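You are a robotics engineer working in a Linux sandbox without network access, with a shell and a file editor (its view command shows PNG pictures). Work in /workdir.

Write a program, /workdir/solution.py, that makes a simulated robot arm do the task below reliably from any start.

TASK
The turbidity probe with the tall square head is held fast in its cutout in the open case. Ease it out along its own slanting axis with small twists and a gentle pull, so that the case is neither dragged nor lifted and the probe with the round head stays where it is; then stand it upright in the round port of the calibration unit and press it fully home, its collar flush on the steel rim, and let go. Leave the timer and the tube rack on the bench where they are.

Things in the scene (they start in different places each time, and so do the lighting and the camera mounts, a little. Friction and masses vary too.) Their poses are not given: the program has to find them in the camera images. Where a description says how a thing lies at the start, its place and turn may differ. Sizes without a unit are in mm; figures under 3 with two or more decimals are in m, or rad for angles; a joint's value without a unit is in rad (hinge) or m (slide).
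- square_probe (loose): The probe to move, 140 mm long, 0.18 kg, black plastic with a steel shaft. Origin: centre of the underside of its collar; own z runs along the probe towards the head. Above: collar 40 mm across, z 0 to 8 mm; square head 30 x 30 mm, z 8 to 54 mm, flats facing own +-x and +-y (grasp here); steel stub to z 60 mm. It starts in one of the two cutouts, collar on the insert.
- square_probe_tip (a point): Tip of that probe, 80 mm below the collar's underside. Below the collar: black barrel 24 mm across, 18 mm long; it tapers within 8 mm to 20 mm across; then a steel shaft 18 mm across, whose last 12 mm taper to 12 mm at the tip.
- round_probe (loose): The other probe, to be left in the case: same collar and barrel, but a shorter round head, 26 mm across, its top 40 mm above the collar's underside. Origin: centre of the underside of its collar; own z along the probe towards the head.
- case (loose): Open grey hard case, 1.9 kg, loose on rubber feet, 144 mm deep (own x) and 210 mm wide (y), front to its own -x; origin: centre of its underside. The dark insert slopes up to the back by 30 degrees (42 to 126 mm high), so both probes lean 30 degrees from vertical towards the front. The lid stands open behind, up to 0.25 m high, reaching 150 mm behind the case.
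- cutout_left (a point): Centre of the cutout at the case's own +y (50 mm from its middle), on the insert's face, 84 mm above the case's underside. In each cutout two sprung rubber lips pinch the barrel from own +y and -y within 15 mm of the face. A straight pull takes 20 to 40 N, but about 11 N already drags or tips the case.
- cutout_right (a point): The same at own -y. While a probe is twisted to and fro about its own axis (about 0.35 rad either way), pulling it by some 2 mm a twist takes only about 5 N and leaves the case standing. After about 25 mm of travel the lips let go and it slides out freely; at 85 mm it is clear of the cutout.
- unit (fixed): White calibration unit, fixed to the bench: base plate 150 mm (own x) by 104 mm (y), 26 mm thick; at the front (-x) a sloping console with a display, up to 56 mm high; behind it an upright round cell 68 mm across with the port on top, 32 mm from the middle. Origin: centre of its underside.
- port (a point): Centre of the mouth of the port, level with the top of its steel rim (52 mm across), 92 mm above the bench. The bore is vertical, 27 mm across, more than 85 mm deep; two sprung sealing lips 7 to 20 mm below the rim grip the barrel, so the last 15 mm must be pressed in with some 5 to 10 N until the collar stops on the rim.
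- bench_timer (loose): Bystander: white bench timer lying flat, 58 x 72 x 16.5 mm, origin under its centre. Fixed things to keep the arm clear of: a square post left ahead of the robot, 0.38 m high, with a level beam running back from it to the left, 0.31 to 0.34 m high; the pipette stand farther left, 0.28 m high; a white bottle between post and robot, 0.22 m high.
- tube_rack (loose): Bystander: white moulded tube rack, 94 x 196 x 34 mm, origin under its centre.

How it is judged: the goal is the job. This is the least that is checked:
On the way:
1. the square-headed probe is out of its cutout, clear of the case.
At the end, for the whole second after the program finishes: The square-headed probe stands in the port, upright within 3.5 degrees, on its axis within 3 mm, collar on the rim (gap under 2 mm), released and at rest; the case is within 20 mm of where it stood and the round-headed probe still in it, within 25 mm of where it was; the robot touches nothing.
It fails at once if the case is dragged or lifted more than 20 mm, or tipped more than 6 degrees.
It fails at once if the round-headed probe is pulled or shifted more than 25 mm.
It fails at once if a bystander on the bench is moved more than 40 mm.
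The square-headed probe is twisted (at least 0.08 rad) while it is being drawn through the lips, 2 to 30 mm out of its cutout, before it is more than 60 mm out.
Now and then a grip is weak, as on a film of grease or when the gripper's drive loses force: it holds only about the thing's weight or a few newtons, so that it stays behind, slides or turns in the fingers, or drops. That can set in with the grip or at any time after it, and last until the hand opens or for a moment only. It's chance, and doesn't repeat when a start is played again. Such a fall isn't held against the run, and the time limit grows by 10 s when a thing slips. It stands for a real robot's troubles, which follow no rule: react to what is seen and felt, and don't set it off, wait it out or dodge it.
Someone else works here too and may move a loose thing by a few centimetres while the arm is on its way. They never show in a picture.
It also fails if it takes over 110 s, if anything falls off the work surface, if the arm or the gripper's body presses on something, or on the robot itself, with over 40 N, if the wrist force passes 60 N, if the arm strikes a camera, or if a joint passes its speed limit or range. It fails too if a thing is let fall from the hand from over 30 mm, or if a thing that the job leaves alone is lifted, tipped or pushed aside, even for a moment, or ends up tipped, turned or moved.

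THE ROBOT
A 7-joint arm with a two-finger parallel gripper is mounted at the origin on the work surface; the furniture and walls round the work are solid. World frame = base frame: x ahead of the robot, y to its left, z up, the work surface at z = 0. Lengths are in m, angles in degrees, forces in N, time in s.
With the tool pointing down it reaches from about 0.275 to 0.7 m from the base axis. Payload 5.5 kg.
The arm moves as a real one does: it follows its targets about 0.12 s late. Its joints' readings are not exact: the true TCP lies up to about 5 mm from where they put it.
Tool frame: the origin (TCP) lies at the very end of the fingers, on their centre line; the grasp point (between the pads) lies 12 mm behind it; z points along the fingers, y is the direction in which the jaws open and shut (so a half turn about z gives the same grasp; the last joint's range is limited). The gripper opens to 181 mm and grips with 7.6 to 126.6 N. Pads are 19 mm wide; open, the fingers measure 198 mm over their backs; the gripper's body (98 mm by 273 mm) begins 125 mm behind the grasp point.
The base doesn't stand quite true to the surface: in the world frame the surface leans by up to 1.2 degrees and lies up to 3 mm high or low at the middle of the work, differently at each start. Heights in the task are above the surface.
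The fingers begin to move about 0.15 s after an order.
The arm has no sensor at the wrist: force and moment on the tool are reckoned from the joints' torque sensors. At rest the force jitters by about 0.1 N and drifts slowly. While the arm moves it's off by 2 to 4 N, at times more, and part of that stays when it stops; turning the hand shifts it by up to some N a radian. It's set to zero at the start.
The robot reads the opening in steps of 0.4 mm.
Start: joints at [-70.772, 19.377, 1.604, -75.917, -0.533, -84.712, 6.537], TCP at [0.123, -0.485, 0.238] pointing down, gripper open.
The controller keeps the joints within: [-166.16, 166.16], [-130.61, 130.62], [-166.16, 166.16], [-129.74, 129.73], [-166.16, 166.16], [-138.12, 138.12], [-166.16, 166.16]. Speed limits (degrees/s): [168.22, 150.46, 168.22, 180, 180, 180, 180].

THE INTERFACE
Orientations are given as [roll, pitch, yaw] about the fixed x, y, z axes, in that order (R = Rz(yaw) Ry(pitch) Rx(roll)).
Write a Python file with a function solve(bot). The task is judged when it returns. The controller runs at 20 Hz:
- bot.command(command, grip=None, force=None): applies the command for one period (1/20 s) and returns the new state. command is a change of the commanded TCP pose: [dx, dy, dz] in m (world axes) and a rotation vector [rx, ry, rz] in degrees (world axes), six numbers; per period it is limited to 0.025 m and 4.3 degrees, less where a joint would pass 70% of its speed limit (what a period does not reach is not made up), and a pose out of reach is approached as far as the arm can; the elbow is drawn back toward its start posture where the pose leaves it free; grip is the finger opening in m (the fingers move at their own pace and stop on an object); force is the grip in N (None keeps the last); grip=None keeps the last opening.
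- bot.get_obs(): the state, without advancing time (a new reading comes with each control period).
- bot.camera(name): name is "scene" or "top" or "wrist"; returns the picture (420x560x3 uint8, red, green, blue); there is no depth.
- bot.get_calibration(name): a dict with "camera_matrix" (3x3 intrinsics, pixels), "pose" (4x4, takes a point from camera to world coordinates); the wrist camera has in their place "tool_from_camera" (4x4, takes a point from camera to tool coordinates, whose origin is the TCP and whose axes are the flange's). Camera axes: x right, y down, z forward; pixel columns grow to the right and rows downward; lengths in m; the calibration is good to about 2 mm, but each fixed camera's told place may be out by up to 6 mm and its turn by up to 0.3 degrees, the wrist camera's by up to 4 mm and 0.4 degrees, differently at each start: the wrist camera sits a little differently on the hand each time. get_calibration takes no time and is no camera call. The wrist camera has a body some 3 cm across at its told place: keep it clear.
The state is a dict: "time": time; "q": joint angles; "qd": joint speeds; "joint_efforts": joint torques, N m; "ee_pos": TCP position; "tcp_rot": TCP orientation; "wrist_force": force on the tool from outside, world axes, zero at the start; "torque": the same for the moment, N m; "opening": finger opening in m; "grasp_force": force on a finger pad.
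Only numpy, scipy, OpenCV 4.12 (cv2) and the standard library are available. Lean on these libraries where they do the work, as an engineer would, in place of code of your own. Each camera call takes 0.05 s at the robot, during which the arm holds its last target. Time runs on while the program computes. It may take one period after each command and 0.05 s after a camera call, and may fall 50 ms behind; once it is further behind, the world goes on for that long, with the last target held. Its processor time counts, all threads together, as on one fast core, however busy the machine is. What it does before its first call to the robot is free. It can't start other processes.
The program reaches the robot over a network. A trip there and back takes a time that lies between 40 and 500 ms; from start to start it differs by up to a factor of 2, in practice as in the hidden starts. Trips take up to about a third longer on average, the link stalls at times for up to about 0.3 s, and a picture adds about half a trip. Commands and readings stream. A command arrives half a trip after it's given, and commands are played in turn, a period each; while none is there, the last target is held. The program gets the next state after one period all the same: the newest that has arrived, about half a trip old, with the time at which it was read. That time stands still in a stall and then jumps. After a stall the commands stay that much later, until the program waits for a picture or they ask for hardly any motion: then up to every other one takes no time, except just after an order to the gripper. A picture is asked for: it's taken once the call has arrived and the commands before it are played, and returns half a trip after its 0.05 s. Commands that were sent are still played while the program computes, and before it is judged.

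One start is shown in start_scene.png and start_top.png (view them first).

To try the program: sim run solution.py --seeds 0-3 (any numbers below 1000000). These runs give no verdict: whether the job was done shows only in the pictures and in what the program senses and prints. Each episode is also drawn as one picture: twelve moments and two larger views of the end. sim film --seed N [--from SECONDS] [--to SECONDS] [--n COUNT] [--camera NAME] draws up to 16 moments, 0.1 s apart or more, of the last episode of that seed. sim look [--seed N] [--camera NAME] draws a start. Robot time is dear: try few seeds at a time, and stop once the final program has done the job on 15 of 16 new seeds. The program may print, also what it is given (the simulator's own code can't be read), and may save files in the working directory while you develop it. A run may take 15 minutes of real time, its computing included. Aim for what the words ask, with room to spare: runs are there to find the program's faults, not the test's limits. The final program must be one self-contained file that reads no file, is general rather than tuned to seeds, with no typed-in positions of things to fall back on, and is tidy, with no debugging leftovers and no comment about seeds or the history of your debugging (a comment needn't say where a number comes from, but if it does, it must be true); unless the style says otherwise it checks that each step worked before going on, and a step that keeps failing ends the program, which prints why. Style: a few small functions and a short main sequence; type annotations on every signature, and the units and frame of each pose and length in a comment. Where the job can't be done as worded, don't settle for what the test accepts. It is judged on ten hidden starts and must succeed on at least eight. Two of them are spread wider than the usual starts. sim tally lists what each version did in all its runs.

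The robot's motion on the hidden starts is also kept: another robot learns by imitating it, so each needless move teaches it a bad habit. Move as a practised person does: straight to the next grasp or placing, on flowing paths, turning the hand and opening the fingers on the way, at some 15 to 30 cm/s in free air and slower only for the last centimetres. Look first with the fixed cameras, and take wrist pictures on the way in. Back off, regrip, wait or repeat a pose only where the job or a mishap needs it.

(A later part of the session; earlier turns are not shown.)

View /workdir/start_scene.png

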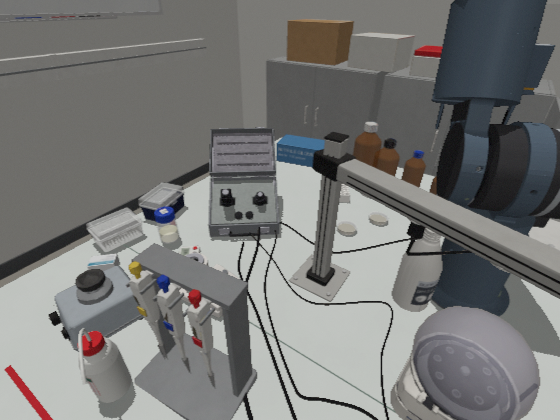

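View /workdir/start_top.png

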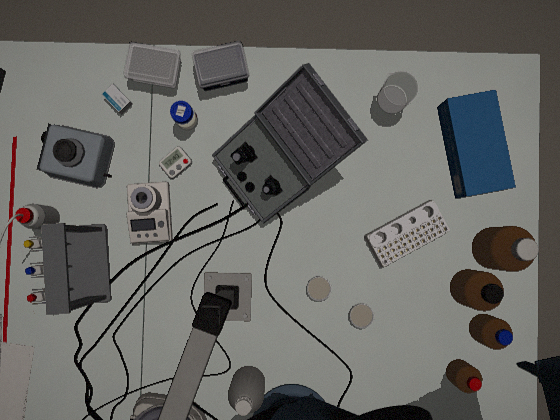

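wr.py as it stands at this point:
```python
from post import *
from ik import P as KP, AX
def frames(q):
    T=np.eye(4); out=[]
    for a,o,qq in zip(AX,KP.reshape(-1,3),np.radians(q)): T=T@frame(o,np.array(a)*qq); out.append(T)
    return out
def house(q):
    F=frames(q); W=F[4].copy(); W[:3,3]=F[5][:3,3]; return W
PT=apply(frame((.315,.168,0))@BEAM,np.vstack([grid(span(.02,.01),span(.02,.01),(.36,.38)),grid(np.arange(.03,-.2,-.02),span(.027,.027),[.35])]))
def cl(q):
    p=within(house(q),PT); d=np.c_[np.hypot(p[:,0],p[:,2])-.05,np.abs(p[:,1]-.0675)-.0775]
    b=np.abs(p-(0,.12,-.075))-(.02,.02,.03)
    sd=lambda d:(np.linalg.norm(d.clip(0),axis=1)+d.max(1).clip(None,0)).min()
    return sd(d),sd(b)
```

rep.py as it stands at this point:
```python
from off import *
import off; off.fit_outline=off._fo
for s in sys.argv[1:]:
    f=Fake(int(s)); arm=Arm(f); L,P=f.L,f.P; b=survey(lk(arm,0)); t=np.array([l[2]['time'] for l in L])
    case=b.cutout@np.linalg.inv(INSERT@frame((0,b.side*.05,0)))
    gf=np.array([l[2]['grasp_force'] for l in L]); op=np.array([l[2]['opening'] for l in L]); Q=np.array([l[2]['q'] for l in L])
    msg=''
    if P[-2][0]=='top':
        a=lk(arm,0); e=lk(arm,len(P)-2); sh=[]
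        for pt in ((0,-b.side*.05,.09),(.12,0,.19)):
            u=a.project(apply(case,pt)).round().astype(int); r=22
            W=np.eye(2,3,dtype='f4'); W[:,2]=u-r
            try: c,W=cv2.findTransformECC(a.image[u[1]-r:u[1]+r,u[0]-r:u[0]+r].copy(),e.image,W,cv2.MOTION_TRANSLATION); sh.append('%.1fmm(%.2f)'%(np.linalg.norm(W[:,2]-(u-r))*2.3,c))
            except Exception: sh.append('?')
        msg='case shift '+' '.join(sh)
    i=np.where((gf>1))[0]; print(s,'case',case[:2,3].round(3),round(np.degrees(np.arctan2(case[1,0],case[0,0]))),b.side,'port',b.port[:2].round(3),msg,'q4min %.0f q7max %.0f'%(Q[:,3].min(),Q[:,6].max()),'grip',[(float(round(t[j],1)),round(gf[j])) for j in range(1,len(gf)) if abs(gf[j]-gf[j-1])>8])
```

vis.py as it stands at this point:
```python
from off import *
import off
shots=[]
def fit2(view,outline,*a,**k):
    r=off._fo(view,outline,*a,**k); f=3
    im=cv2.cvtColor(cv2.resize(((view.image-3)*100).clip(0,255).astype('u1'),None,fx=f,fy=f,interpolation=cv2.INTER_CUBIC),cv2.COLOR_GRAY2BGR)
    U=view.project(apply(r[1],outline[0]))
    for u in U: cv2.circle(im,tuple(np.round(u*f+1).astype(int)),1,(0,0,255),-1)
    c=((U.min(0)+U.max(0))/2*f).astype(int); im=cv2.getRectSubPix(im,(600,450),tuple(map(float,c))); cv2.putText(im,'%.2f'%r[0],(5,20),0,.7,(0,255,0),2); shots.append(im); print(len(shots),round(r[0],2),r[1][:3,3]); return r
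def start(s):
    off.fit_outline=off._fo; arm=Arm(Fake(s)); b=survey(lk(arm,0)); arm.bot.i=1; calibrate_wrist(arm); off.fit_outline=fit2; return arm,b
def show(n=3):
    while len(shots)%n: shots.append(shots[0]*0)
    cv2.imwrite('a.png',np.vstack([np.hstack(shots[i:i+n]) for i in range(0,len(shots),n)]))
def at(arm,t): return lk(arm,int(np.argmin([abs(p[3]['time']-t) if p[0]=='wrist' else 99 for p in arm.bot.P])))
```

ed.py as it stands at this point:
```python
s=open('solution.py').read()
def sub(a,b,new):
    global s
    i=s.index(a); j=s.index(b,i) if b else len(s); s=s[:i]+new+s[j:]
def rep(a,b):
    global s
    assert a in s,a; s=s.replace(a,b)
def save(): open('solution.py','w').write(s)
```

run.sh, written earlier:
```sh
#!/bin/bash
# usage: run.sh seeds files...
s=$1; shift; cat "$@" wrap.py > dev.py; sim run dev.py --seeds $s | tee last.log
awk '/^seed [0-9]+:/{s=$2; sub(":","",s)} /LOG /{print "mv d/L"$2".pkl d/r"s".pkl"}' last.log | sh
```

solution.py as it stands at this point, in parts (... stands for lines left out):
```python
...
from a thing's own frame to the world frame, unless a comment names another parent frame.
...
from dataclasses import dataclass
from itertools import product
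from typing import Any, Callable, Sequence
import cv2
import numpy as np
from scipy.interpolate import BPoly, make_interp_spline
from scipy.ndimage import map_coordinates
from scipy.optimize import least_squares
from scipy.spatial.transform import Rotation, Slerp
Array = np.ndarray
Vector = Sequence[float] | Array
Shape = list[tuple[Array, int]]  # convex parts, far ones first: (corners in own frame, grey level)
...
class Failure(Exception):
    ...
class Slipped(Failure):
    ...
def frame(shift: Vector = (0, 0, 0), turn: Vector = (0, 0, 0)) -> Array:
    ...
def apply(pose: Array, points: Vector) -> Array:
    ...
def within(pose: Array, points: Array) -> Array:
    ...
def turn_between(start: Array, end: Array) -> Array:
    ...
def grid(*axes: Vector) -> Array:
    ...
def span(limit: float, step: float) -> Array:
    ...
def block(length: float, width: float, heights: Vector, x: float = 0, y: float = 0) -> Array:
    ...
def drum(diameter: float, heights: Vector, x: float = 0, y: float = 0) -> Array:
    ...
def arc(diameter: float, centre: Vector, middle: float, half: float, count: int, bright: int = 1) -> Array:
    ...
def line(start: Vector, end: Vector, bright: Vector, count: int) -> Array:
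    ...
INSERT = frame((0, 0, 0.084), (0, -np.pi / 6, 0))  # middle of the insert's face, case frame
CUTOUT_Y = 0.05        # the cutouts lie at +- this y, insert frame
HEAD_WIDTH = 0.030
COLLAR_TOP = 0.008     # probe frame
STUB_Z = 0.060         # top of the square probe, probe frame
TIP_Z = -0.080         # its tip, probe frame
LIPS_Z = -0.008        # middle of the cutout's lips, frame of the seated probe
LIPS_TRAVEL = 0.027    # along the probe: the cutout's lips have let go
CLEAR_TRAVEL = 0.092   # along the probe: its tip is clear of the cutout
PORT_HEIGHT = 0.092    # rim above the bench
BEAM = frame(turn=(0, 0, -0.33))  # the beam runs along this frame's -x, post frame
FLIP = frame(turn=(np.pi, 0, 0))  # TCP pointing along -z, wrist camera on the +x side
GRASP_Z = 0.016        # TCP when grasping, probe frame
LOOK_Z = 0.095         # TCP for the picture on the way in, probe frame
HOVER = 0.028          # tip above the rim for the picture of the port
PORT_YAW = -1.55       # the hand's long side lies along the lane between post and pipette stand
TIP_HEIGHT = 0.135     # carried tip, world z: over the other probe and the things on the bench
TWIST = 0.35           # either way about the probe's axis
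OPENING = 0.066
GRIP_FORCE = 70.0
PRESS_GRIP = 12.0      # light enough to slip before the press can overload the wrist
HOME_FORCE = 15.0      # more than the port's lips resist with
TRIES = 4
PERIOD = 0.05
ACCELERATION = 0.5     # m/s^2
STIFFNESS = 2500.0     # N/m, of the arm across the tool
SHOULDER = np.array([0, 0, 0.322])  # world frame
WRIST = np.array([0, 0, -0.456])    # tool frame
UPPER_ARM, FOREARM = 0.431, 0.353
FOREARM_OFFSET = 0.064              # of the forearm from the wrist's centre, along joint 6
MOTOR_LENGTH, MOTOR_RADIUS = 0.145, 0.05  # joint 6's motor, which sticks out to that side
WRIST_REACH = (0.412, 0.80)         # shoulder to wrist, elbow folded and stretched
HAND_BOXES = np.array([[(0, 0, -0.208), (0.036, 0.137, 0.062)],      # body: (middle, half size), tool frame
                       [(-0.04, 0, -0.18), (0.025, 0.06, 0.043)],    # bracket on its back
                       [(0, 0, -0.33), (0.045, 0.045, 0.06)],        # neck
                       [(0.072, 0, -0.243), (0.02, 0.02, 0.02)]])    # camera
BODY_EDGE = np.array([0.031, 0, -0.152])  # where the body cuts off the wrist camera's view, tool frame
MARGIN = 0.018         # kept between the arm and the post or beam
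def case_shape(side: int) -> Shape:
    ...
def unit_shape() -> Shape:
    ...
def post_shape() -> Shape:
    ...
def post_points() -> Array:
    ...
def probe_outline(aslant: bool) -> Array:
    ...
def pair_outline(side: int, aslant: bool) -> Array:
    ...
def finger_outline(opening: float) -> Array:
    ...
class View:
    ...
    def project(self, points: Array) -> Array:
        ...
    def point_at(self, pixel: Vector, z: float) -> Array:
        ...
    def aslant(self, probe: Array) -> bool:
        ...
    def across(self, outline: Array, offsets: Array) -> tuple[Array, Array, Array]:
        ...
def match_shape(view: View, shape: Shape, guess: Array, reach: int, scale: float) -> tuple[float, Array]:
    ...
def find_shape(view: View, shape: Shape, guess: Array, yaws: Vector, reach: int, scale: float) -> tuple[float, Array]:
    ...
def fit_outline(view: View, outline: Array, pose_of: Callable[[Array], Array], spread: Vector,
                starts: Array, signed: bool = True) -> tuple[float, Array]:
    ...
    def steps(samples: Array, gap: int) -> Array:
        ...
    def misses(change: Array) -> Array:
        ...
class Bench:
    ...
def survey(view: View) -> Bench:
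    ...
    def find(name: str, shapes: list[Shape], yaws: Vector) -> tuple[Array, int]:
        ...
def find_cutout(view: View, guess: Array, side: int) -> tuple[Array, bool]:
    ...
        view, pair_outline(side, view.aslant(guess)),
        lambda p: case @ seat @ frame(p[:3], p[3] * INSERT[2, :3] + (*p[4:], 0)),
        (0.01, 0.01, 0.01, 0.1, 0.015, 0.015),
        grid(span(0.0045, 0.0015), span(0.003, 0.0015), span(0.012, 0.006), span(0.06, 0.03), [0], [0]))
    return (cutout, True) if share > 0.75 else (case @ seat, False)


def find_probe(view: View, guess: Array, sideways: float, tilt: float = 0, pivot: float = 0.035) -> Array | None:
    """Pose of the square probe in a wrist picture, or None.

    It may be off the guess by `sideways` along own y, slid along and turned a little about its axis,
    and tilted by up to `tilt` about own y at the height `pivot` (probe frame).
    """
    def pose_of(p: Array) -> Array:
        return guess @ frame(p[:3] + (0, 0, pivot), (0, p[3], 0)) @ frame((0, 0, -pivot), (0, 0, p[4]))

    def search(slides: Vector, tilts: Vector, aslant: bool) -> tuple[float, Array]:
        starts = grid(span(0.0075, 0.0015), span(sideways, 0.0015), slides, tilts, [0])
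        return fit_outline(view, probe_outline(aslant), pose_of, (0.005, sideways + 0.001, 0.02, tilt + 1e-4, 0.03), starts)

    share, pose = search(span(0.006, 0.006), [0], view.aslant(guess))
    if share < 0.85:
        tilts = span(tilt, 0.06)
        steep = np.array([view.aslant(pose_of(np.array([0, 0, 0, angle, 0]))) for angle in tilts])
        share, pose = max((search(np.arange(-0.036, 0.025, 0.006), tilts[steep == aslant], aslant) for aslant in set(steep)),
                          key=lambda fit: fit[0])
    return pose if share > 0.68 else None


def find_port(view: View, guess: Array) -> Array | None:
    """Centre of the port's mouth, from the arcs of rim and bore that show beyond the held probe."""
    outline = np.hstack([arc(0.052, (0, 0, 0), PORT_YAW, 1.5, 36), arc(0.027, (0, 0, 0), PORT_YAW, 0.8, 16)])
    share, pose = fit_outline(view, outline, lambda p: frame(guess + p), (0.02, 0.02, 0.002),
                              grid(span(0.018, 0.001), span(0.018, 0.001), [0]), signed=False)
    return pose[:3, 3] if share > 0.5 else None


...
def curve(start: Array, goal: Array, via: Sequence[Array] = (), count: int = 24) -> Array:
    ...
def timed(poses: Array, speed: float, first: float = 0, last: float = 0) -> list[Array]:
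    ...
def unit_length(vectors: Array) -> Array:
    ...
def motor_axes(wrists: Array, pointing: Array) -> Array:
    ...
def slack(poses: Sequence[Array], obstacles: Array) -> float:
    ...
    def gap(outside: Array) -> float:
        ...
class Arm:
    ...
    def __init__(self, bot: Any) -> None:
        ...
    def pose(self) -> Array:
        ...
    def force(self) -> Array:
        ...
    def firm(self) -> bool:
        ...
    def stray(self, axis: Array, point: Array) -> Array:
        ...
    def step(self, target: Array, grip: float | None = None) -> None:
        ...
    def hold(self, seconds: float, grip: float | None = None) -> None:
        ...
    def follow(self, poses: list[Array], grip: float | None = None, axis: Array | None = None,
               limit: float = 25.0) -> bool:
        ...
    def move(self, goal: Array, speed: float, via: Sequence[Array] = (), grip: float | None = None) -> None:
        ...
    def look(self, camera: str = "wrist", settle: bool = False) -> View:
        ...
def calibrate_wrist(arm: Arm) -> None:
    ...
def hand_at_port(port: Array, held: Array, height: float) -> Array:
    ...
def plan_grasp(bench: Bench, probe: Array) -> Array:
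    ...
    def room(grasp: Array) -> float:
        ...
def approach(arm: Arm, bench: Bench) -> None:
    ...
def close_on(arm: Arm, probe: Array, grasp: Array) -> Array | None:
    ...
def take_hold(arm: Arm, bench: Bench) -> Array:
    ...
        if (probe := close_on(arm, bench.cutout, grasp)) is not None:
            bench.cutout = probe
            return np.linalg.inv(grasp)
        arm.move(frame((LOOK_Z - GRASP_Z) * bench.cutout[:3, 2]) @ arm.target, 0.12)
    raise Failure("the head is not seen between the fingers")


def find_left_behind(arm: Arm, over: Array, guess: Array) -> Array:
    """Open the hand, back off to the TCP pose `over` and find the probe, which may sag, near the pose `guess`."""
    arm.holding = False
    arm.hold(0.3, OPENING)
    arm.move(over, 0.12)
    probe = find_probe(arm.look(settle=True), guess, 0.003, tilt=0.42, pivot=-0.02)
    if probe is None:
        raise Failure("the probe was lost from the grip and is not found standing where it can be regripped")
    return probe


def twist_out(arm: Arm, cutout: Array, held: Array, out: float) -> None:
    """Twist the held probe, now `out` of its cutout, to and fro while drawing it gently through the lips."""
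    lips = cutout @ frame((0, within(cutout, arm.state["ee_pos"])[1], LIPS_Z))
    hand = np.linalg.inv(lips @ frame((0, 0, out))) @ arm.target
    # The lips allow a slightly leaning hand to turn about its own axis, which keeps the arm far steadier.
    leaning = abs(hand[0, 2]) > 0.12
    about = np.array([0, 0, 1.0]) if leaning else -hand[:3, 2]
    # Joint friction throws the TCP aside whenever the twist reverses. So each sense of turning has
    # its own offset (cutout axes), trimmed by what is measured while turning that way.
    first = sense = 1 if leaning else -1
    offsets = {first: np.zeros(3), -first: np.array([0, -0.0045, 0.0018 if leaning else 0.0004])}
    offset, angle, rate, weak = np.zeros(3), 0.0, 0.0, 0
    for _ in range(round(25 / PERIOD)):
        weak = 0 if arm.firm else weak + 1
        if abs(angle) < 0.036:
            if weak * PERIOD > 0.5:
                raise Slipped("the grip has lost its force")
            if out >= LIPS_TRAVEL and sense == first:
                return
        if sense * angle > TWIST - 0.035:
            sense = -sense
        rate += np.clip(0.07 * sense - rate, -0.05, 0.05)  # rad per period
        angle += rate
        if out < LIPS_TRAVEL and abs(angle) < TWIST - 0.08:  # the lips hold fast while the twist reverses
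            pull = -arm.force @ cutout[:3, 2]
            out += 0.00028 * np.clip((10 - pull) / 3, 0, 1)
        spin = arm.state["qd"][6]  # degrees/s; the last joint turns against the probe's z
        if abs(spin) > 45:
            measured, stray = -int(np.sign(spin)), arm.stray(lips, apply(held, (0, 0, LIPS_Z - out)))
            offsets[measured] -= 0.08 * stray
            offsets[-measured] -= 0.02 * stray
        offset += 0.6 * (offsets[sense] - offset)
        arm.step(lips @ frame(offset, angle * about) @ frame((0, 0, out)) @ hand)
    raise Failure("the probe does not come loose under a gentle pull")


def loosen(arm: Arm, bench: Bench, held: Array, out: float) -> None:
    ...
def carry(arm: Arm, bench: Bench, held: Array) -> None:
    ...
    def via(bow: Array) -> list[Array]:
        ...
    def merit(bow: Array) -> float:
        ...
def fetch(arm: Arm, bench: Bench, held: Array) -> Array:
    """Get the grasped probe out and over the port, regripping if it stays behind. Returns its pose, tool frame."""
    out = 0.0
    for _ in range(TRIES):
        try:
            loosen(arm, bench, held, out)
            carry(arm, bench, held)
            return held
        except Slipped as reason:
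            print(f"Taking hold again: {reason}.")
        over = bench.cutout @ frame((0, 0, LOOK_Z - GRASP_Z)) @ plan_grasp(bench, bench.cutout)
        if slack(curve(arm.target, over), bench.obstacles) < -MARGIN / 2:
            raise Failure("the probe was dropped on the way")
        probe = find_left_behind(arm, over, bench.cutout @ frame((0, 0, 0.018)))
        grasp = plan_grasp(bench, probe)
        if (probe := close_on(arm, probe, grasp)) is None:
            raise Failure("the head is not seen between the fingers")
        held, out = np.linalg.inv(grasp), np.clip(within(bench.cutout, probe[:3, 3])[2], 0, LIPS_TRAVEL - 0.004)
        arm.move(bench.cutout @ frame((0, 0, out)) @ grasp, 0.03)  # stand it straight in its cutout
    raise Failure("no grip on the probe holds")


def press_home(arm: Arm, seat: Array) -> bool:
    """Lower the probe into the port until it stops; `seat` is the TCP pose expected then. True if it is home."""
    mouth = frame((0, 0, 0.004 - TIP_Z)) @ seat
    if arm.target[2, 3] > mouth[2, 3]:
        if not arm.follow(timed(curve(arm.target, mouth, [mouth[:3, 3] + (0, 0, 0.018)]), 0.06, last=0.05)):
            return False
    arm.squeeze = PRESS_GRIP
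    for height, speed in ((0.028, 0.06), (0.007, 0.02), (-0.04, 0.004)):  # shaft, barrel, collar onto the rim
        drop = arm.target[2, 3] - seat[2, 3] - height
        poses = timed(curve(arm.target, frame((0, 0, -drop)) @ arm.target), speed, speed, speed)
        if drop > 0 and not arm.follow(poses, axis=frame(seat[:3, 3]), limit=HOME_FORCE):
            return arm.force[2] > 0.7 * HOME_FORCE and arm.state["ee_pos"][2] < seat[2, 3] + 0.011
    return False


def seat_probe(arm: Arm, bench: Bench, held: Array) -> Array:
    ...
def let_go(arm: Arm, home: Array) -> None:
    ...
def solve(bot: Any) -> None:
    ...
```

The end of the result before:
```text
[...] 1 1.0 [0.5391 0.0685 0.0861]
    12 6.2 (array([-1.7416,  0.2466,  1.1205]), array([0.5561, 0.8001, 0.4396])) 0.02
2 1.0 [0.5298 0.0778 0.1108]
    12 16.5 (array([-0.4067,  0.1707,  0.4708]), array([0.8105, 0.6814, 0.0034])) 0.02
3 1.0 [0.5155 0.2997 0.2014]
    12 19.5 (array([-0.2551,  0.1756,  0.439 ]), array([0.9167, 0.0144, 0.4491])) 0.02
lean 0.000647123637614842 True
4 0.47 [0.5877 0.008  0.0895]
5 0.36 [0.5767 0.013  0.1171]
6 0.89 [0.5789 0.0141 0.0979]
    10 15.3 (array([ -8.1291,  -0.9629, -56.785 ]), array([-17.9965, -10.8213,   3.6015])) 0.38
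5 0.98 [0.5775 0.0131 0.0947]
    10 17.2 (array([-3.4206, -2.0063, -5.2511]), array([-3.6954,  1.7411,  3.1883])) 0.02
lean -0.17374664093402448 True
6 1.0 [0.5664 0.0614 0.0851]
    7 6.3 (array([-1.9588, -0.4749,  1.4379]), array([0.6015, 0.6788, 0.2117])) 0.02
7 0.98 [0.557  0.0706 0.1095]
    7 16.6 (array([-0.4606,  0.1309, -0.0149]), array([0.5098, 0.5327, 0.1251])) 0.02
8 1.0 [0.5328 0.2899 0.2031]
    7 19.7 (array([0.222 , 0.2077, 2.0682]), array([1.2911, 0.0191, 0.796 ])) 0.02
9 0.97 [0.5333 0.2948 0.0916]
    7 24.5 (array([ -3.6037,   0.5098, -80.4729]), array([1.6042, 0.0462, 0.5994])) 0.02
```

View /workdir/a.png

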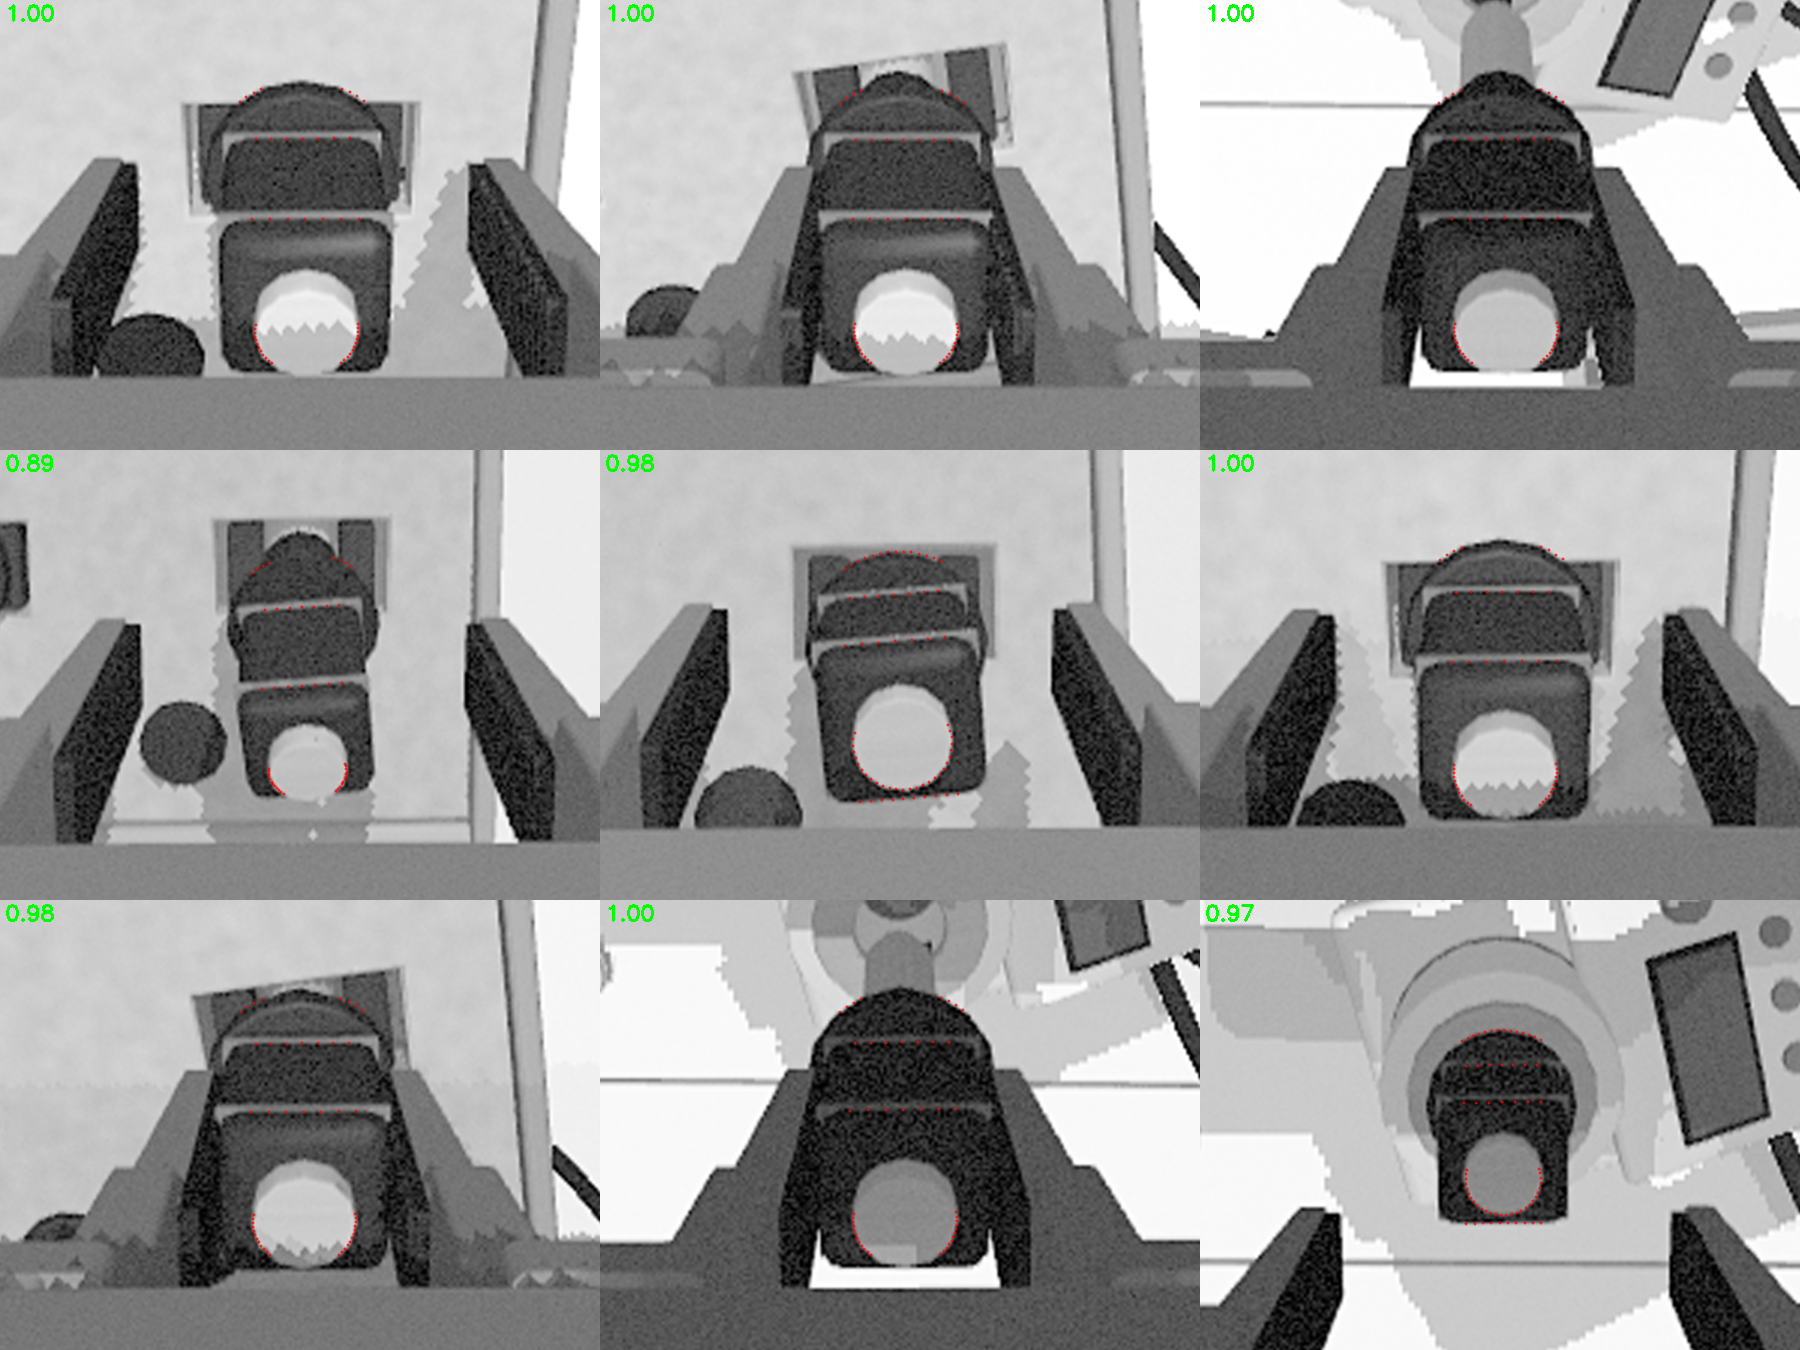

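```bash
cd /workdir; cat >> rep.py <<'E'
    from wr import cl
    print('     motor gap %.0f mm'%(1e3*min(min(cl(q)) for q in Q[50::3])),'lean %.0f'%np.degrees(np.arccos(-ps(L[-1][2])[2,2])))
E
for s in 9 12 7 6; do ./run.sh $s solution.py | grep -v -e drawn -e LOG -e 'run$' -e 'fit.* \(1.00\|0.9\)'; done; python3 rep.py 9 12 7 6
echo "g8 p g16" > mode.txt; for s in 13 14 15; do ./run.sh $s solution.py inj.py | grep -v drawn; done;  python3 rep.py 13 14 15
```

```text
seed 9: ran (28.18 s, 0.57 s of it while the program computed)
  peaks (forces smoothed over 0.04 s; joint_speed as a share of its limit): {'wrist_N': 28.5, 'joint_speed': 0.42}
  printed:
      t=6.3 fit66 0.88 [5.957e+02 3.000e-01 8.190e+01]
    The probe is home in the port.
seed 12: ran (27.53 s, 0.53 s of it while the program computed)
  peaks (forces smoothed over 0.04 s; joint_speed as a share of its limit): {'wrist_N': 25.43, 'joint_speed': 0.42}
  printed:
    The probe is home in the port.
seed 7: ran (25.92 s, 0.55 s of it while the program computed)
  peaks (forces smoothed over 0.04 s; joint_speed as a share of its limit): {'wrist_N': 25.82, 'joint_speed': 0.41}
  printed:
    The probe is home in the port.
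seed 6: ran (27.1 s, 0.45 s of it while the program computed)
  peaks (forces smoothed over 0.04 s; joint_speed as a share of its limit): {'wrist_N': 23.91, 'joint_speed': 0.43}
  printed:
    The probe is home in the port.
9 case [0.628 0.039] -34 -1 port [0.531 0.369] case shift 0.5mm(1.00) 0.7mm(0.97) q4min -116 q7max 129 grip [(7.2, 70), (20.4, 12), (24.6, 0)]
     motor gap 32 mm lean 5
12 case [0.576 0.1  ] -50 -1 port [0.515 0.299] case shift 0.6mm(1.00) 0.3mm(0.97) q4min -106 q7max 114 grip [(7.1, 70), (19.5, 12), (24.2, 0)]
     motor gap 85 mm lean 13
7 case [0.606 0.09 ] -48 -1 port [0.533 0.29 ] case shift 1.4mm(0.99) 0.5mm(0.95) q4min -106 q7max 118 grip [(7.2, 70), (20.0, 12), (22.5, 0)]
     motor gap 77 mm lean 9
6 case [0.6   0.038] -46 -1 port [0.538 0.347] case shift 0.7mm(1.00) 0.3mm(0.97) q4min -116 q7max 129 grip [(6.8, 70), (19.8, 12), (23.9, 0)]
     motor gap 20 mm lean 1
seed 13: ran (35.87 s, 0.96 s of it while the program computed)
  peaks (forces smoothed over 0.04 s; joint_speed as a share of its limit): {'wrist_N': 27.89, 'joint_speed': 0.48}
  printed:
    INJECT g8
      t=0.9 fit40 1.00 [-0.2  4.8 -2.3]
      t=5.1 fit104 1.00 [658.9 124.1  80.5]
      t=6.7 fit66 1.00 [658.9 125.6  80.9]
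      t=16.6 fit66 0.41 [648.4 135.4 100.4]
      t=16.6 fit66 0.47 [649.2 136.6 119.2]
    Taking hold again: the probe is not held fast.
      t=18.4 fit66 0.52 [650.4 136.3  89.2]
      t=18.7 fit66 0.47 [644.3 142.4 129.9]
      t=18.8 fit46 0.91 [648.5 140.7  97.5]
      t=20.3 fit66 0.82 [647.1 140.   96.2]
      t=20.4 fit66 0.82 [647.1 140.   96.2]
      t=24.9 fit66 0.91 [651.1 134.8 101.7]
      t=28.1 fit66 0.88 [527.4 307.5 198.7]
      t=28.1 fit52 0.98 [524.4 304.7  91.2]
      t=33.8 fit66 0.94 [524.5 306.4  89.8]
    The probe is home in the port.
    LOG 2d6927
1 run
seed 14: stopped at 25.03 s: the force at the wrist passed 60 N (25.03 s, 0.57 s of it while the program computed)
  peaks (forces smoothed over 0.04 s; joint_speed as a share of its limit): {'wrist_N': 61.38, 'joint_speed': 0.42}
  printed:
    INJECT p
      t=0.7 fit40 1.00 [-2.   2.9 -1. ]
      t=4.2 fit104 0.98 [594.7   5.4  84.3]
      t=5.7 fit46 1.00 [592.7   5.9  83.4]
    Taking hold again: the grip has lost its force.
      t=9.5 fit66 0.98 [590.7   6.5  84.8]
      t=10.9 fit46 0.96 [590.5   6.1  84.8]
      t=19.3 fit46 0.87 [578.7   9.1 106.8]
      t=22.6 fit46 0.85 [553.9 297.3 202.2]
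      t=22.6 fit66 0.92 [554.  296.8 203.8]
      t=22.7 fit46 0.85 [553.9 297.3 202.2]
      t=22.7 fit52 0.98 [558.1 293.9  90.4]
    The probe did not go home: lifting it to line it up again.
    LOG ffd24c
1 run
seed 15: ran (19.44 s, 0.84 s of it while the program computed)
  peaks (forces smoothed over 0.04 s; joint_speed as a share of its limit): {'wrist_N': 14.52, 'joint_speed': 0.42}
  printed:
    INJECT g16
      t=0.7 fit40 1.00 [-0.6 -1.6 -3. ]
      t=4.5 fit104 1.00 [570.9  56.2  81. ]
      t=5.9 fit66 1.00 [568.5  56.9  79.6]
      t=15.7 fit66 0.47 [559.1  68.8 109. ]
      t=15.8 fit66 0.45 [560.3  67.3  99.7]
      t=15.8 fit46 0.50 [564.8  62.  112.7]
    Taking hold again: the probe is not held fast.
      t=17.2 fit66 0.62 [568.1  60.   75.4]
      t=17.5 fit66 0.38 [561.4  69.3 118.1]
      t=17.6 fit46 0.41 [553.9  81.5 103.3]
    Stopped: the probe was lost from the grip and is not found standing where it can be regripped.
    LOG 69b78d
1 run
13 case [0.626 0.087] -48 1 port [0.526 0.306] case shift 2.8mm(1.00) 1.7mm(0.95) q4min -103 q7max 137 grip [(7.7, 70), (11.0, 13), (11.1, 5), (21.3, 68), (28.8, 12), (32.3, 0)]
     motor gap 130 mm lean 1
14 case [0.616 0.05 ] -32 -1 port [0.554 0.298]  q4min -115 q7max 119 grip [(6.6, 70), (6.8, 40), (8.2, 0), (11.6, 70), (23.4, 12), (24.1, 0), (24.4, 12)]
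     motor gap 25 mm lean 5
15 case [0.608 0.084] -53 -1 port [0.594 0.295] case shift 0.5mm(0.99) 0.2mm(0.98) q4min -104 q7max 121 grip [(6.8, 69), (12.2, 2)]
     motor gap 71 mm lean 22
```

```bash
cd /workdir; python3 - <<'E'
from vis import *
o,L,P=load('r14')
for c,g,o in L[-26:]: print(o['time'],c[:3].round(4),g,o['ee_pos'],o['wrist_force'].round(),o['opening'],round(o['grasp_force']))
ims=[]
for s,ts in ((15,(15.7,17.2)),(13,(16.6,18.4))):
    f=Fake(s)
    for t in ts: ims.append(cv2.resize(f.P[int(np.argmin([abs(p[3]['time']-t) for p in f.P]))][1][150:320,180:380],None,fx=2.5,fy=2.5,interpolation=cv2.INTER_CUBIC))
cv2.imwrite('a.png',(255*(np.hstack(ims)[...,::-1]/255.)**.6).astype('u1'))
E
```

View /workdir/a.png

```text
23.675 [-0.      0.     -0.0029] None [0.5588 0.2959 0.1778] [ 0.  1. -2.] 0.030175 12
23.7333 [-0.      0.     -0.0029] None [0.5589 0.2958 0.1744] [ 0. -0. -4.] 0.030175 12
23.7833 [-0.     -0.     -0.0029] None [0.5589 0.2957 0.1714] [-1.  0. -3.] 0.030175 12
23.8333 [-0.      0.     -0.0029] None [0.5589 0.2958 0.1685] [-1.  1. -2.] 0.030175 12
23.8833 [-0.0001  0.     -0.0029] 0.034 [0.5589 0.296  0.1655] [-2.  1. -1.] 0.030175 12
23.9417 [-0.0001  0.     -0.0029] 0.034 [0.5589 0.296  0.1621] [-1.  1. -2.] 0.030175 12
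23.9833 [-0.      0.     -0.0029] 0.034 [0.5589 0.296  0.1596] [-1.  1. -2.] 0.030175 12
24.0333 [-0.      0.     -0.0029] 0.034 [0.5589 0.296  0.1566] [-0.  1. -2.] 0.030175 12
24.0833 [-0.      0.     -0.0029] 0.034 [0.5589 0.2959 0.1537] [ 0.  3. -2.] 0.030175 12
24.125 [-0.      0.0001 -0.0029] 0.0 [0.5588 0.2959 0.1512] [ 1.  2. -1.] 0.030175 0
24.175 [ 0.      0.0001 -0.0029] 0.0 [0.5588 0.2957 0.1483] [-0.  2. -1.] 0.03266 0
24.2333 [-0.      0.0001 -0.001 ] 0.0 [0.5588 0.2956 0.1449] [ 0.  2. -2.] 0.033725 0
24.2667 [-0.      0.0001 -0.001 ] 0.0 [0.5588 0.2956 0.143 ] [ 0.  1. -2.] 0.033725 0
24.325 [-0.      0.0001 -0.001 ] 0.0 [0.5588 0.2957 0.1396] [-1.  1. -1.] 0.03408 0
24.375 [-0.     0.    -0.001] 0.0 [0.5587 0.2958 0.1367] [-1.  1. -1.] 0.033725 0
24.4333 [-0.     0.    -0.001] 0.0 [0.5584 0.2957 0.1338] [-0.  0.  0.] 0.030175 12
24.4833 [ 0.     0.    -0.001] 0.0 [0.5585 0.2957 0.1323] [-0.  0.  1.] 0.030175 12
24.5333 [ 0.     0.    -0.001] 0.0 [0.5586 0.2959 0.1313] [-1. -0.  2.] 0.030175 12
24.5833 [-0.    -0.    -0.001] 0.0 [0.5587 0.296  0.1304] [-0. -1.  3.] 0.030175 12
24.625 [-0.    -0.    -0.001] 0.0 [0.5587 0.2961 0.1297] [-1. -1.  3.] 0.030175 12
24.6833 [-0.    -0.    -0.001] 0.0 [0.5587 0.2961 0.1286] [ 0. -1.  3.] 0.030175 12
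24.725 [-0.    -0.    -0.001] 0.0 [0.5588 0.2961 0.1279] [-0. -1.  3.] 0.030175 12
24.7833 [-0.    -0.    -0.001] 0.0 [0.5588 0.2961 0.1268] [ 0. -1.  2.] 0.030175 12
24.8333 [ 0.    -0.    -0.001] 0.0 [0.5587 0.2958 0.1261] [-5. -4. 20.] 0.030175 12
24.8833 [ 0.     -0.      0.0006] 0.0 [0.5585 0.2952 0.1253] [-5. -5. 21.] 0.02982 12
24.9333 [ 0.     -0.      0.0018] 0.0 [0.5586 0.295  0.1245] [-5. -5. 21.] 0.02982 12
```

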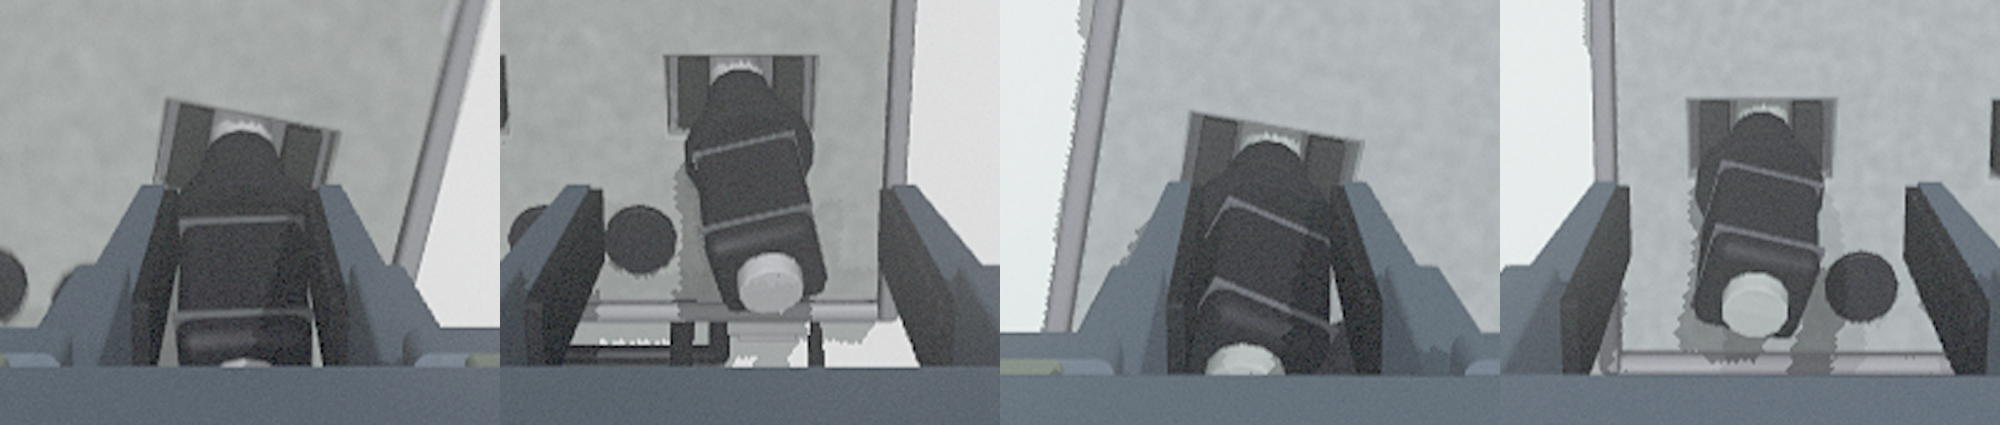

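```bash
cd /workdir; python3 - <<'E'
from ed import *
sub("def find_probe","def find_port",'''def find_probe(view: View, guess: Array, sideways: float, tilt: float = 0) -> Array | None:
    """Pose of the square probe in a wrist picture, or None.

    It may be off the guess by `sideways` along own y, slid along its axis, and tilted about its head by `tilt`.
    """
    def pose_of(p: Array) -> Array:
        return guess @ frame(p[:3] + (0, 0, 0.035), (0, p[3], 0)) @ frame((0, 0, -0.035), (0, 0, p[4]))

    def search(slides: Vector, tilts: Vector, aslant: bool) -> tuple[float, Array]:
        return fit_outline(view, probe_outline(aslant), pose_of, (0.005, sideways + 0.001, 0.02, tilt + 1e-4, 0.03),
                           grid(span(0.0075, 0.0015), span(sideways, 0.0015), slides, tilts, [0]))

    share, pose = search(span(0.006, 0.006), [0], view.aslant(guess))
    if share < 0.8:
        share, pose = max((search(np.arange(-0.036, 0.025, 0.006), span(tilt, 0.06), aslant) for aslant in (False, True)),
                          key=lambda fit: fit[0])
    return pose if share > 0.68 else None


def find_loose_probe(view: View, home: Array) -> Array | None:
    """Pose of the square probe left part of the way out of a hole, where it sags, or None; `home` is its seated pose."""
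    def pose_of(p: Array) -> Array:
        return home @ frame((*p[:2], -0.02), (*p[2:4], 0)) @ frame((0, 0, 0.02 + p[4]), (0, 0, p[5]))

    share, pose = fit_outline(view, probe_outline(aslant=True), pose_of, (0.005, 0.003, 0.15, 0.4, 0.04, 0.2),
                              grid(span(0.003, 0.003), [0], span(0.2, 0.02), np.arange(-0.6, 0.1, 0.02),
                                   np.arange(0, 0.05, 0.007), [0]))
    return pose if share > 0.68 else None


''')
sub("def find_left_behind","def twist_out",'''def regrip(arm: Arm, home: Array, over: Array, plan: Callable[[Array], Array]) -> tuple[Array, Array]:
    """Open the hand, back off to the TCP pose `over`, and grasp the probe that stayed in the hole at `home`.

    `plan` gives the grasp (TCP pose, probe frame) for a probe pose. Returns the probe's pose and that grasp.
    """
    arm.holding = False
    arm.hold(0.3, OPENING)
    arm.move(over, 0.12)
    probe = find_loose_probe(arm.look(settle=True), home)
    if probe is None:
        raise Failure("the probe was dropped and does not stand where it can be regripped")
    grasp = plan(probe)
    if (probe := close_on(arm, probe, grasp)) is None:
        raise Failure("the head is not seen between the fingers")
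    return probe, grasp


''')
sub("        over = bench.cutout @ frame((0, 0, LOOK_Z - GRASP_Z)) @ plan","        held, out =",'''        over = bench.cutout @ frame((0, 0, CLEAR_TRAVEL)) @ plan_grasp(bench, bench.cutout)
        if slack(curve(arm.target, over), bench.obstacles) < -MARGIN / 2:
            raise Failure("the probe was dropped on the way")
        probe, grasp = regrip(arm, bench.cutout, over, lambda pose: plan_grasp(bench, pose))
''')
sub("def press_home","def solve",'''def press_home(arm: Arm, port: Array, held: Array) -> bool:
    """Lower the held probe (pose in the tool frame) into the port until it stops. True if it is home."""
    seat, mouth = (hand_at_port(port, held, height) for height in (0, 0.004 - TIP_Z))
    if arm.target[2, 3] > mouth[2, 3] - 0.03:  # not yet in the bore
        if not arm.follow(timed(curve(arm.target, mouth, [mouth[:3, 3] + (0, 0, 0.018)]), 0.06, last=0.05)):
            return False
    arm.squeeze = PRESS_GRIP
    for height, speed in ((0.028, 0.06), (0.007, 0.02), (-0.04, 0.004)):  # shaft, barrel, collar onto the rim
        drop = arm.target[2, 3] - seat[2, 3] - height
        poses = timed(curve(arm.target, frame((0, 0, -drop)) @ arm.target), speed, speed, speed)
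        if drop > 0 and not arm.follow(poses, axis=frame(seat[:3, 3]), limit=HOME_FORCE):
            break
    pressed, short = arm.force[2] > 0.7 * HOME_FORCE, arm.state["ee_pos"][2] - seat[2, 3]
    arm.step(frame((0, 0, arm.state["ee_pos"][2] - arm.target[2, 3])) @ arm.target)  # ease off
    if pressed and short > SEAT_TOLERANCE:  # jammed, unless the probe has slid forward in the fingers
        probe = find_probe(arm.look(), arm.pose @ held, 0.0015, tilt=0.06)
        return probe is not None and probe[2, 3] - port[2] < SEAT_TOLERANCE
    return pressed


def seat_probe(arm: Arm, bench: Bench, held: Array) -> Array:
    """Line the held probe up with the port by sight and press it home. Returns its pose when home."""
    for _ in range(TRIES):
        view = arm.look(settle=True)
        probe, port = find_probe(view, arm.pose @ held, 0, tilt=0.54), find_port(view, bench.port)
        if probe is None or port is None:
            raise Failure(f"the {'held probe' if probe is None else 'port'} cannot be made out in the wrist picture")
        home, arm.zero = frame(port, (0, 0, PORT_YAW)), arm.state["wrist_force"]
        try:
            if press_home(arm, port, np.linalg.inv(arm.pose) @ probe):
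                return home
        except Slipped as reason:
            print(f"Taking hold again: {reason}.")
            probe, _ = regrip(arm, home, hand_at_port(port, held, LOOK_Z), lambda _: np.linalg.inv(held))
            if press_home(arm, port, held):
                return home
        print("The probe did not go home: lifting it to line it up again.")
        arm.follow(timed(curve(arm.target, hand_at_port(port, held, HOVER - TIP_Z)), 0.08), limit=50)
        arm.squeeze = GRIP_FORCE
    raise Failure("the probe does not go into the port")


def let_go(arm: Arm, home: Array) -> None:
    """Open the fingers, withdraw, and see that the probe stands at its pose `home`."""
    arm.holding = False
    arm.hold(0.3, OPENING)
    arm.follow(timed(curve(arm.target, frame((0, 0, 0.075)) @ arm.target), 0.15), limit=50)
    probe = find_probe(arm.look(settle=True), home, sideways=0.0045)
    if probe is None or probe[2, 3] - home[2, 3] > SEAT_TOLERANCE:
        raise Failure("the probe is not seen standing home in the port")


''')
rep("probe, _ = regrip(arm, home,","regrip(arm, home,")
rep("TRIES = 4","SEAT_TOLERANCE = 0.01  # the rim's height is seen to better than this; a jam stops the probe higher\nTRIES = 4")
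save()
E
python3 - <<'E'
from vis import *
for s,t in ((15,17.2),(13,18.4),(10,15.3),(14,9.5),(11,18.8)):
    arm,b=start(s); off.fit_outline=off._fo; b.cutout,ok=find_cutout(lk(arm,2),b.cutout,b.side); off.fit_outline=fit2; t0=time.time()
    p=find_loose_probe(at(arm,t),b.cutout); print(s,p is not None and (within(b.cutout,p[:3,3])*1e3,np.degrees(turn_between(b.cutout,p))@b.cutout[:3,:3]),time.time()-t0)
show()
for s in range(16):
    arm=Arm(Fake(s)); v=lk(arm,0); b=survey(v); out=[]
    for sh,yaws,p,r in ((unit_shape(),span(1.2,.2),b.port,32),(case_shape(1),span(1.6,.2),b.cutout[:3,3],45)):
        m=frame(v.point_at(v.matrix[:2,2],0)); a=find_shape(v,sh,m,yaws,90,.5)[0]; im=v.image.copy(); cv2.circle(v.image,tuple(v.project(p).astype(int)),r,5.,-1)
        c,T=find_shape(v,sh,m,yaws,90,.5); out+=[round(a,2),round(c,2),T[:2,3].round(2)]; v.image=im
    print(s,out)
E
```

View /workdir/a.png

```text
1 0.89 [0.5557 0.0694 0.096 ]
15 (array([-10.0267,  -4.0676,  22.6193]), array([  3.358 , -20.2759,  13.6543])) 0.5665240287780762
2 0.74 [0.6564 0.1307 0.0808]
13 (array([-5.6068,  2.655 ,  3.4429]), array([  1.3071, -40.1159,  -5.2114])) 0.49475789070129395
3 0.96 [0.5795 0.0145 0.0979]
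10 (array([-10.1383,   0.3106,  22.6996]), array([ -0.0263, -20.9674,   4.3126])) 0.4629349708557129
4 0.98 [0.5915 0.0069 0.0834]
14 (array([-3.3709, -0.4563,  0.9908]), array([ 0.6853, -1.2447,  3.0548])) 0.5328736305236816
5 0.78 [0.5912 0.1141 0.0962]
11 (array([-19.0608,   0.0548,  29.9922]), array([  1.181, -25.921,   0.88 ])) 0.4574301242828369
0 [0.66, 0.56, array([ 0.82, -0.21]), 0.85, 0.47, array([0.66, 0.49])]
1 [0.66, 0.58, array([0.62, 0.02]), 0.78, 0.48, array([0.81, 0.04])]
2 [0.64, 0.6, array([0.62, 0.35]), 0.83, 0.48, array([ 0.77, -0.03])]
3 [0.69, 0.6, array([0.64, 0.02]), 0.76, 0.49, array([0.71, 0.44])]
4 [0.73, 0.57, array([ 0.61, -0.02]), 0.81, 0.48, array([ 0.61, -0.  ])]
5 [0.71, 0.57, array([ 0.62, -0.  ]), 0.88, 0.49, array([0.8 , 0.04])]
6 [0.72, 0.58, array([ 0.1 , -0.26]), 0.8, 0.49, array([ 0.8 , -0.08])]
7 [0.74, 0.61, array([ 0.09, -0.3 ]), 0.79, 0.48, array([ 0.8 , -0.04])]
8 [0.68, 0.61, array([0.66, 0.1 ]), 0.83, 0.53, array([0.47, 0.42])]
9 [0.69, 0.66, array([ 0.11, -0.29]), 0.78, 0.5, array([0.67, 0.5 ])]
10 [0.76, 0.54, array([0.7 , 0.01]), 0.72, 0.47, array([ 0.78, -0.37])]
11 [0.7, 0.56, array([ 0.56, -0.02]), 0.82, 0.53, array([ 0.54, -0.01])]
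12 [0.74, 0.6, array([0.65, 0.08]), 0.73, 0.49, array([ 0.76, -0.03])]
13 [0.76, 0.53, array([0.9 , 0.16]), 0.85, 0.49, array([ 0.82, -0.04])]
14 [0.77, 0.69, array([ 0.12, -0.29]), 0.8, 0.42, array([0.62, 0.42])]
15 [0.7, 0.64, array([ 0.11, -0.26]), 0.76, 0.49, array([ 0.35, -0.04])]
```

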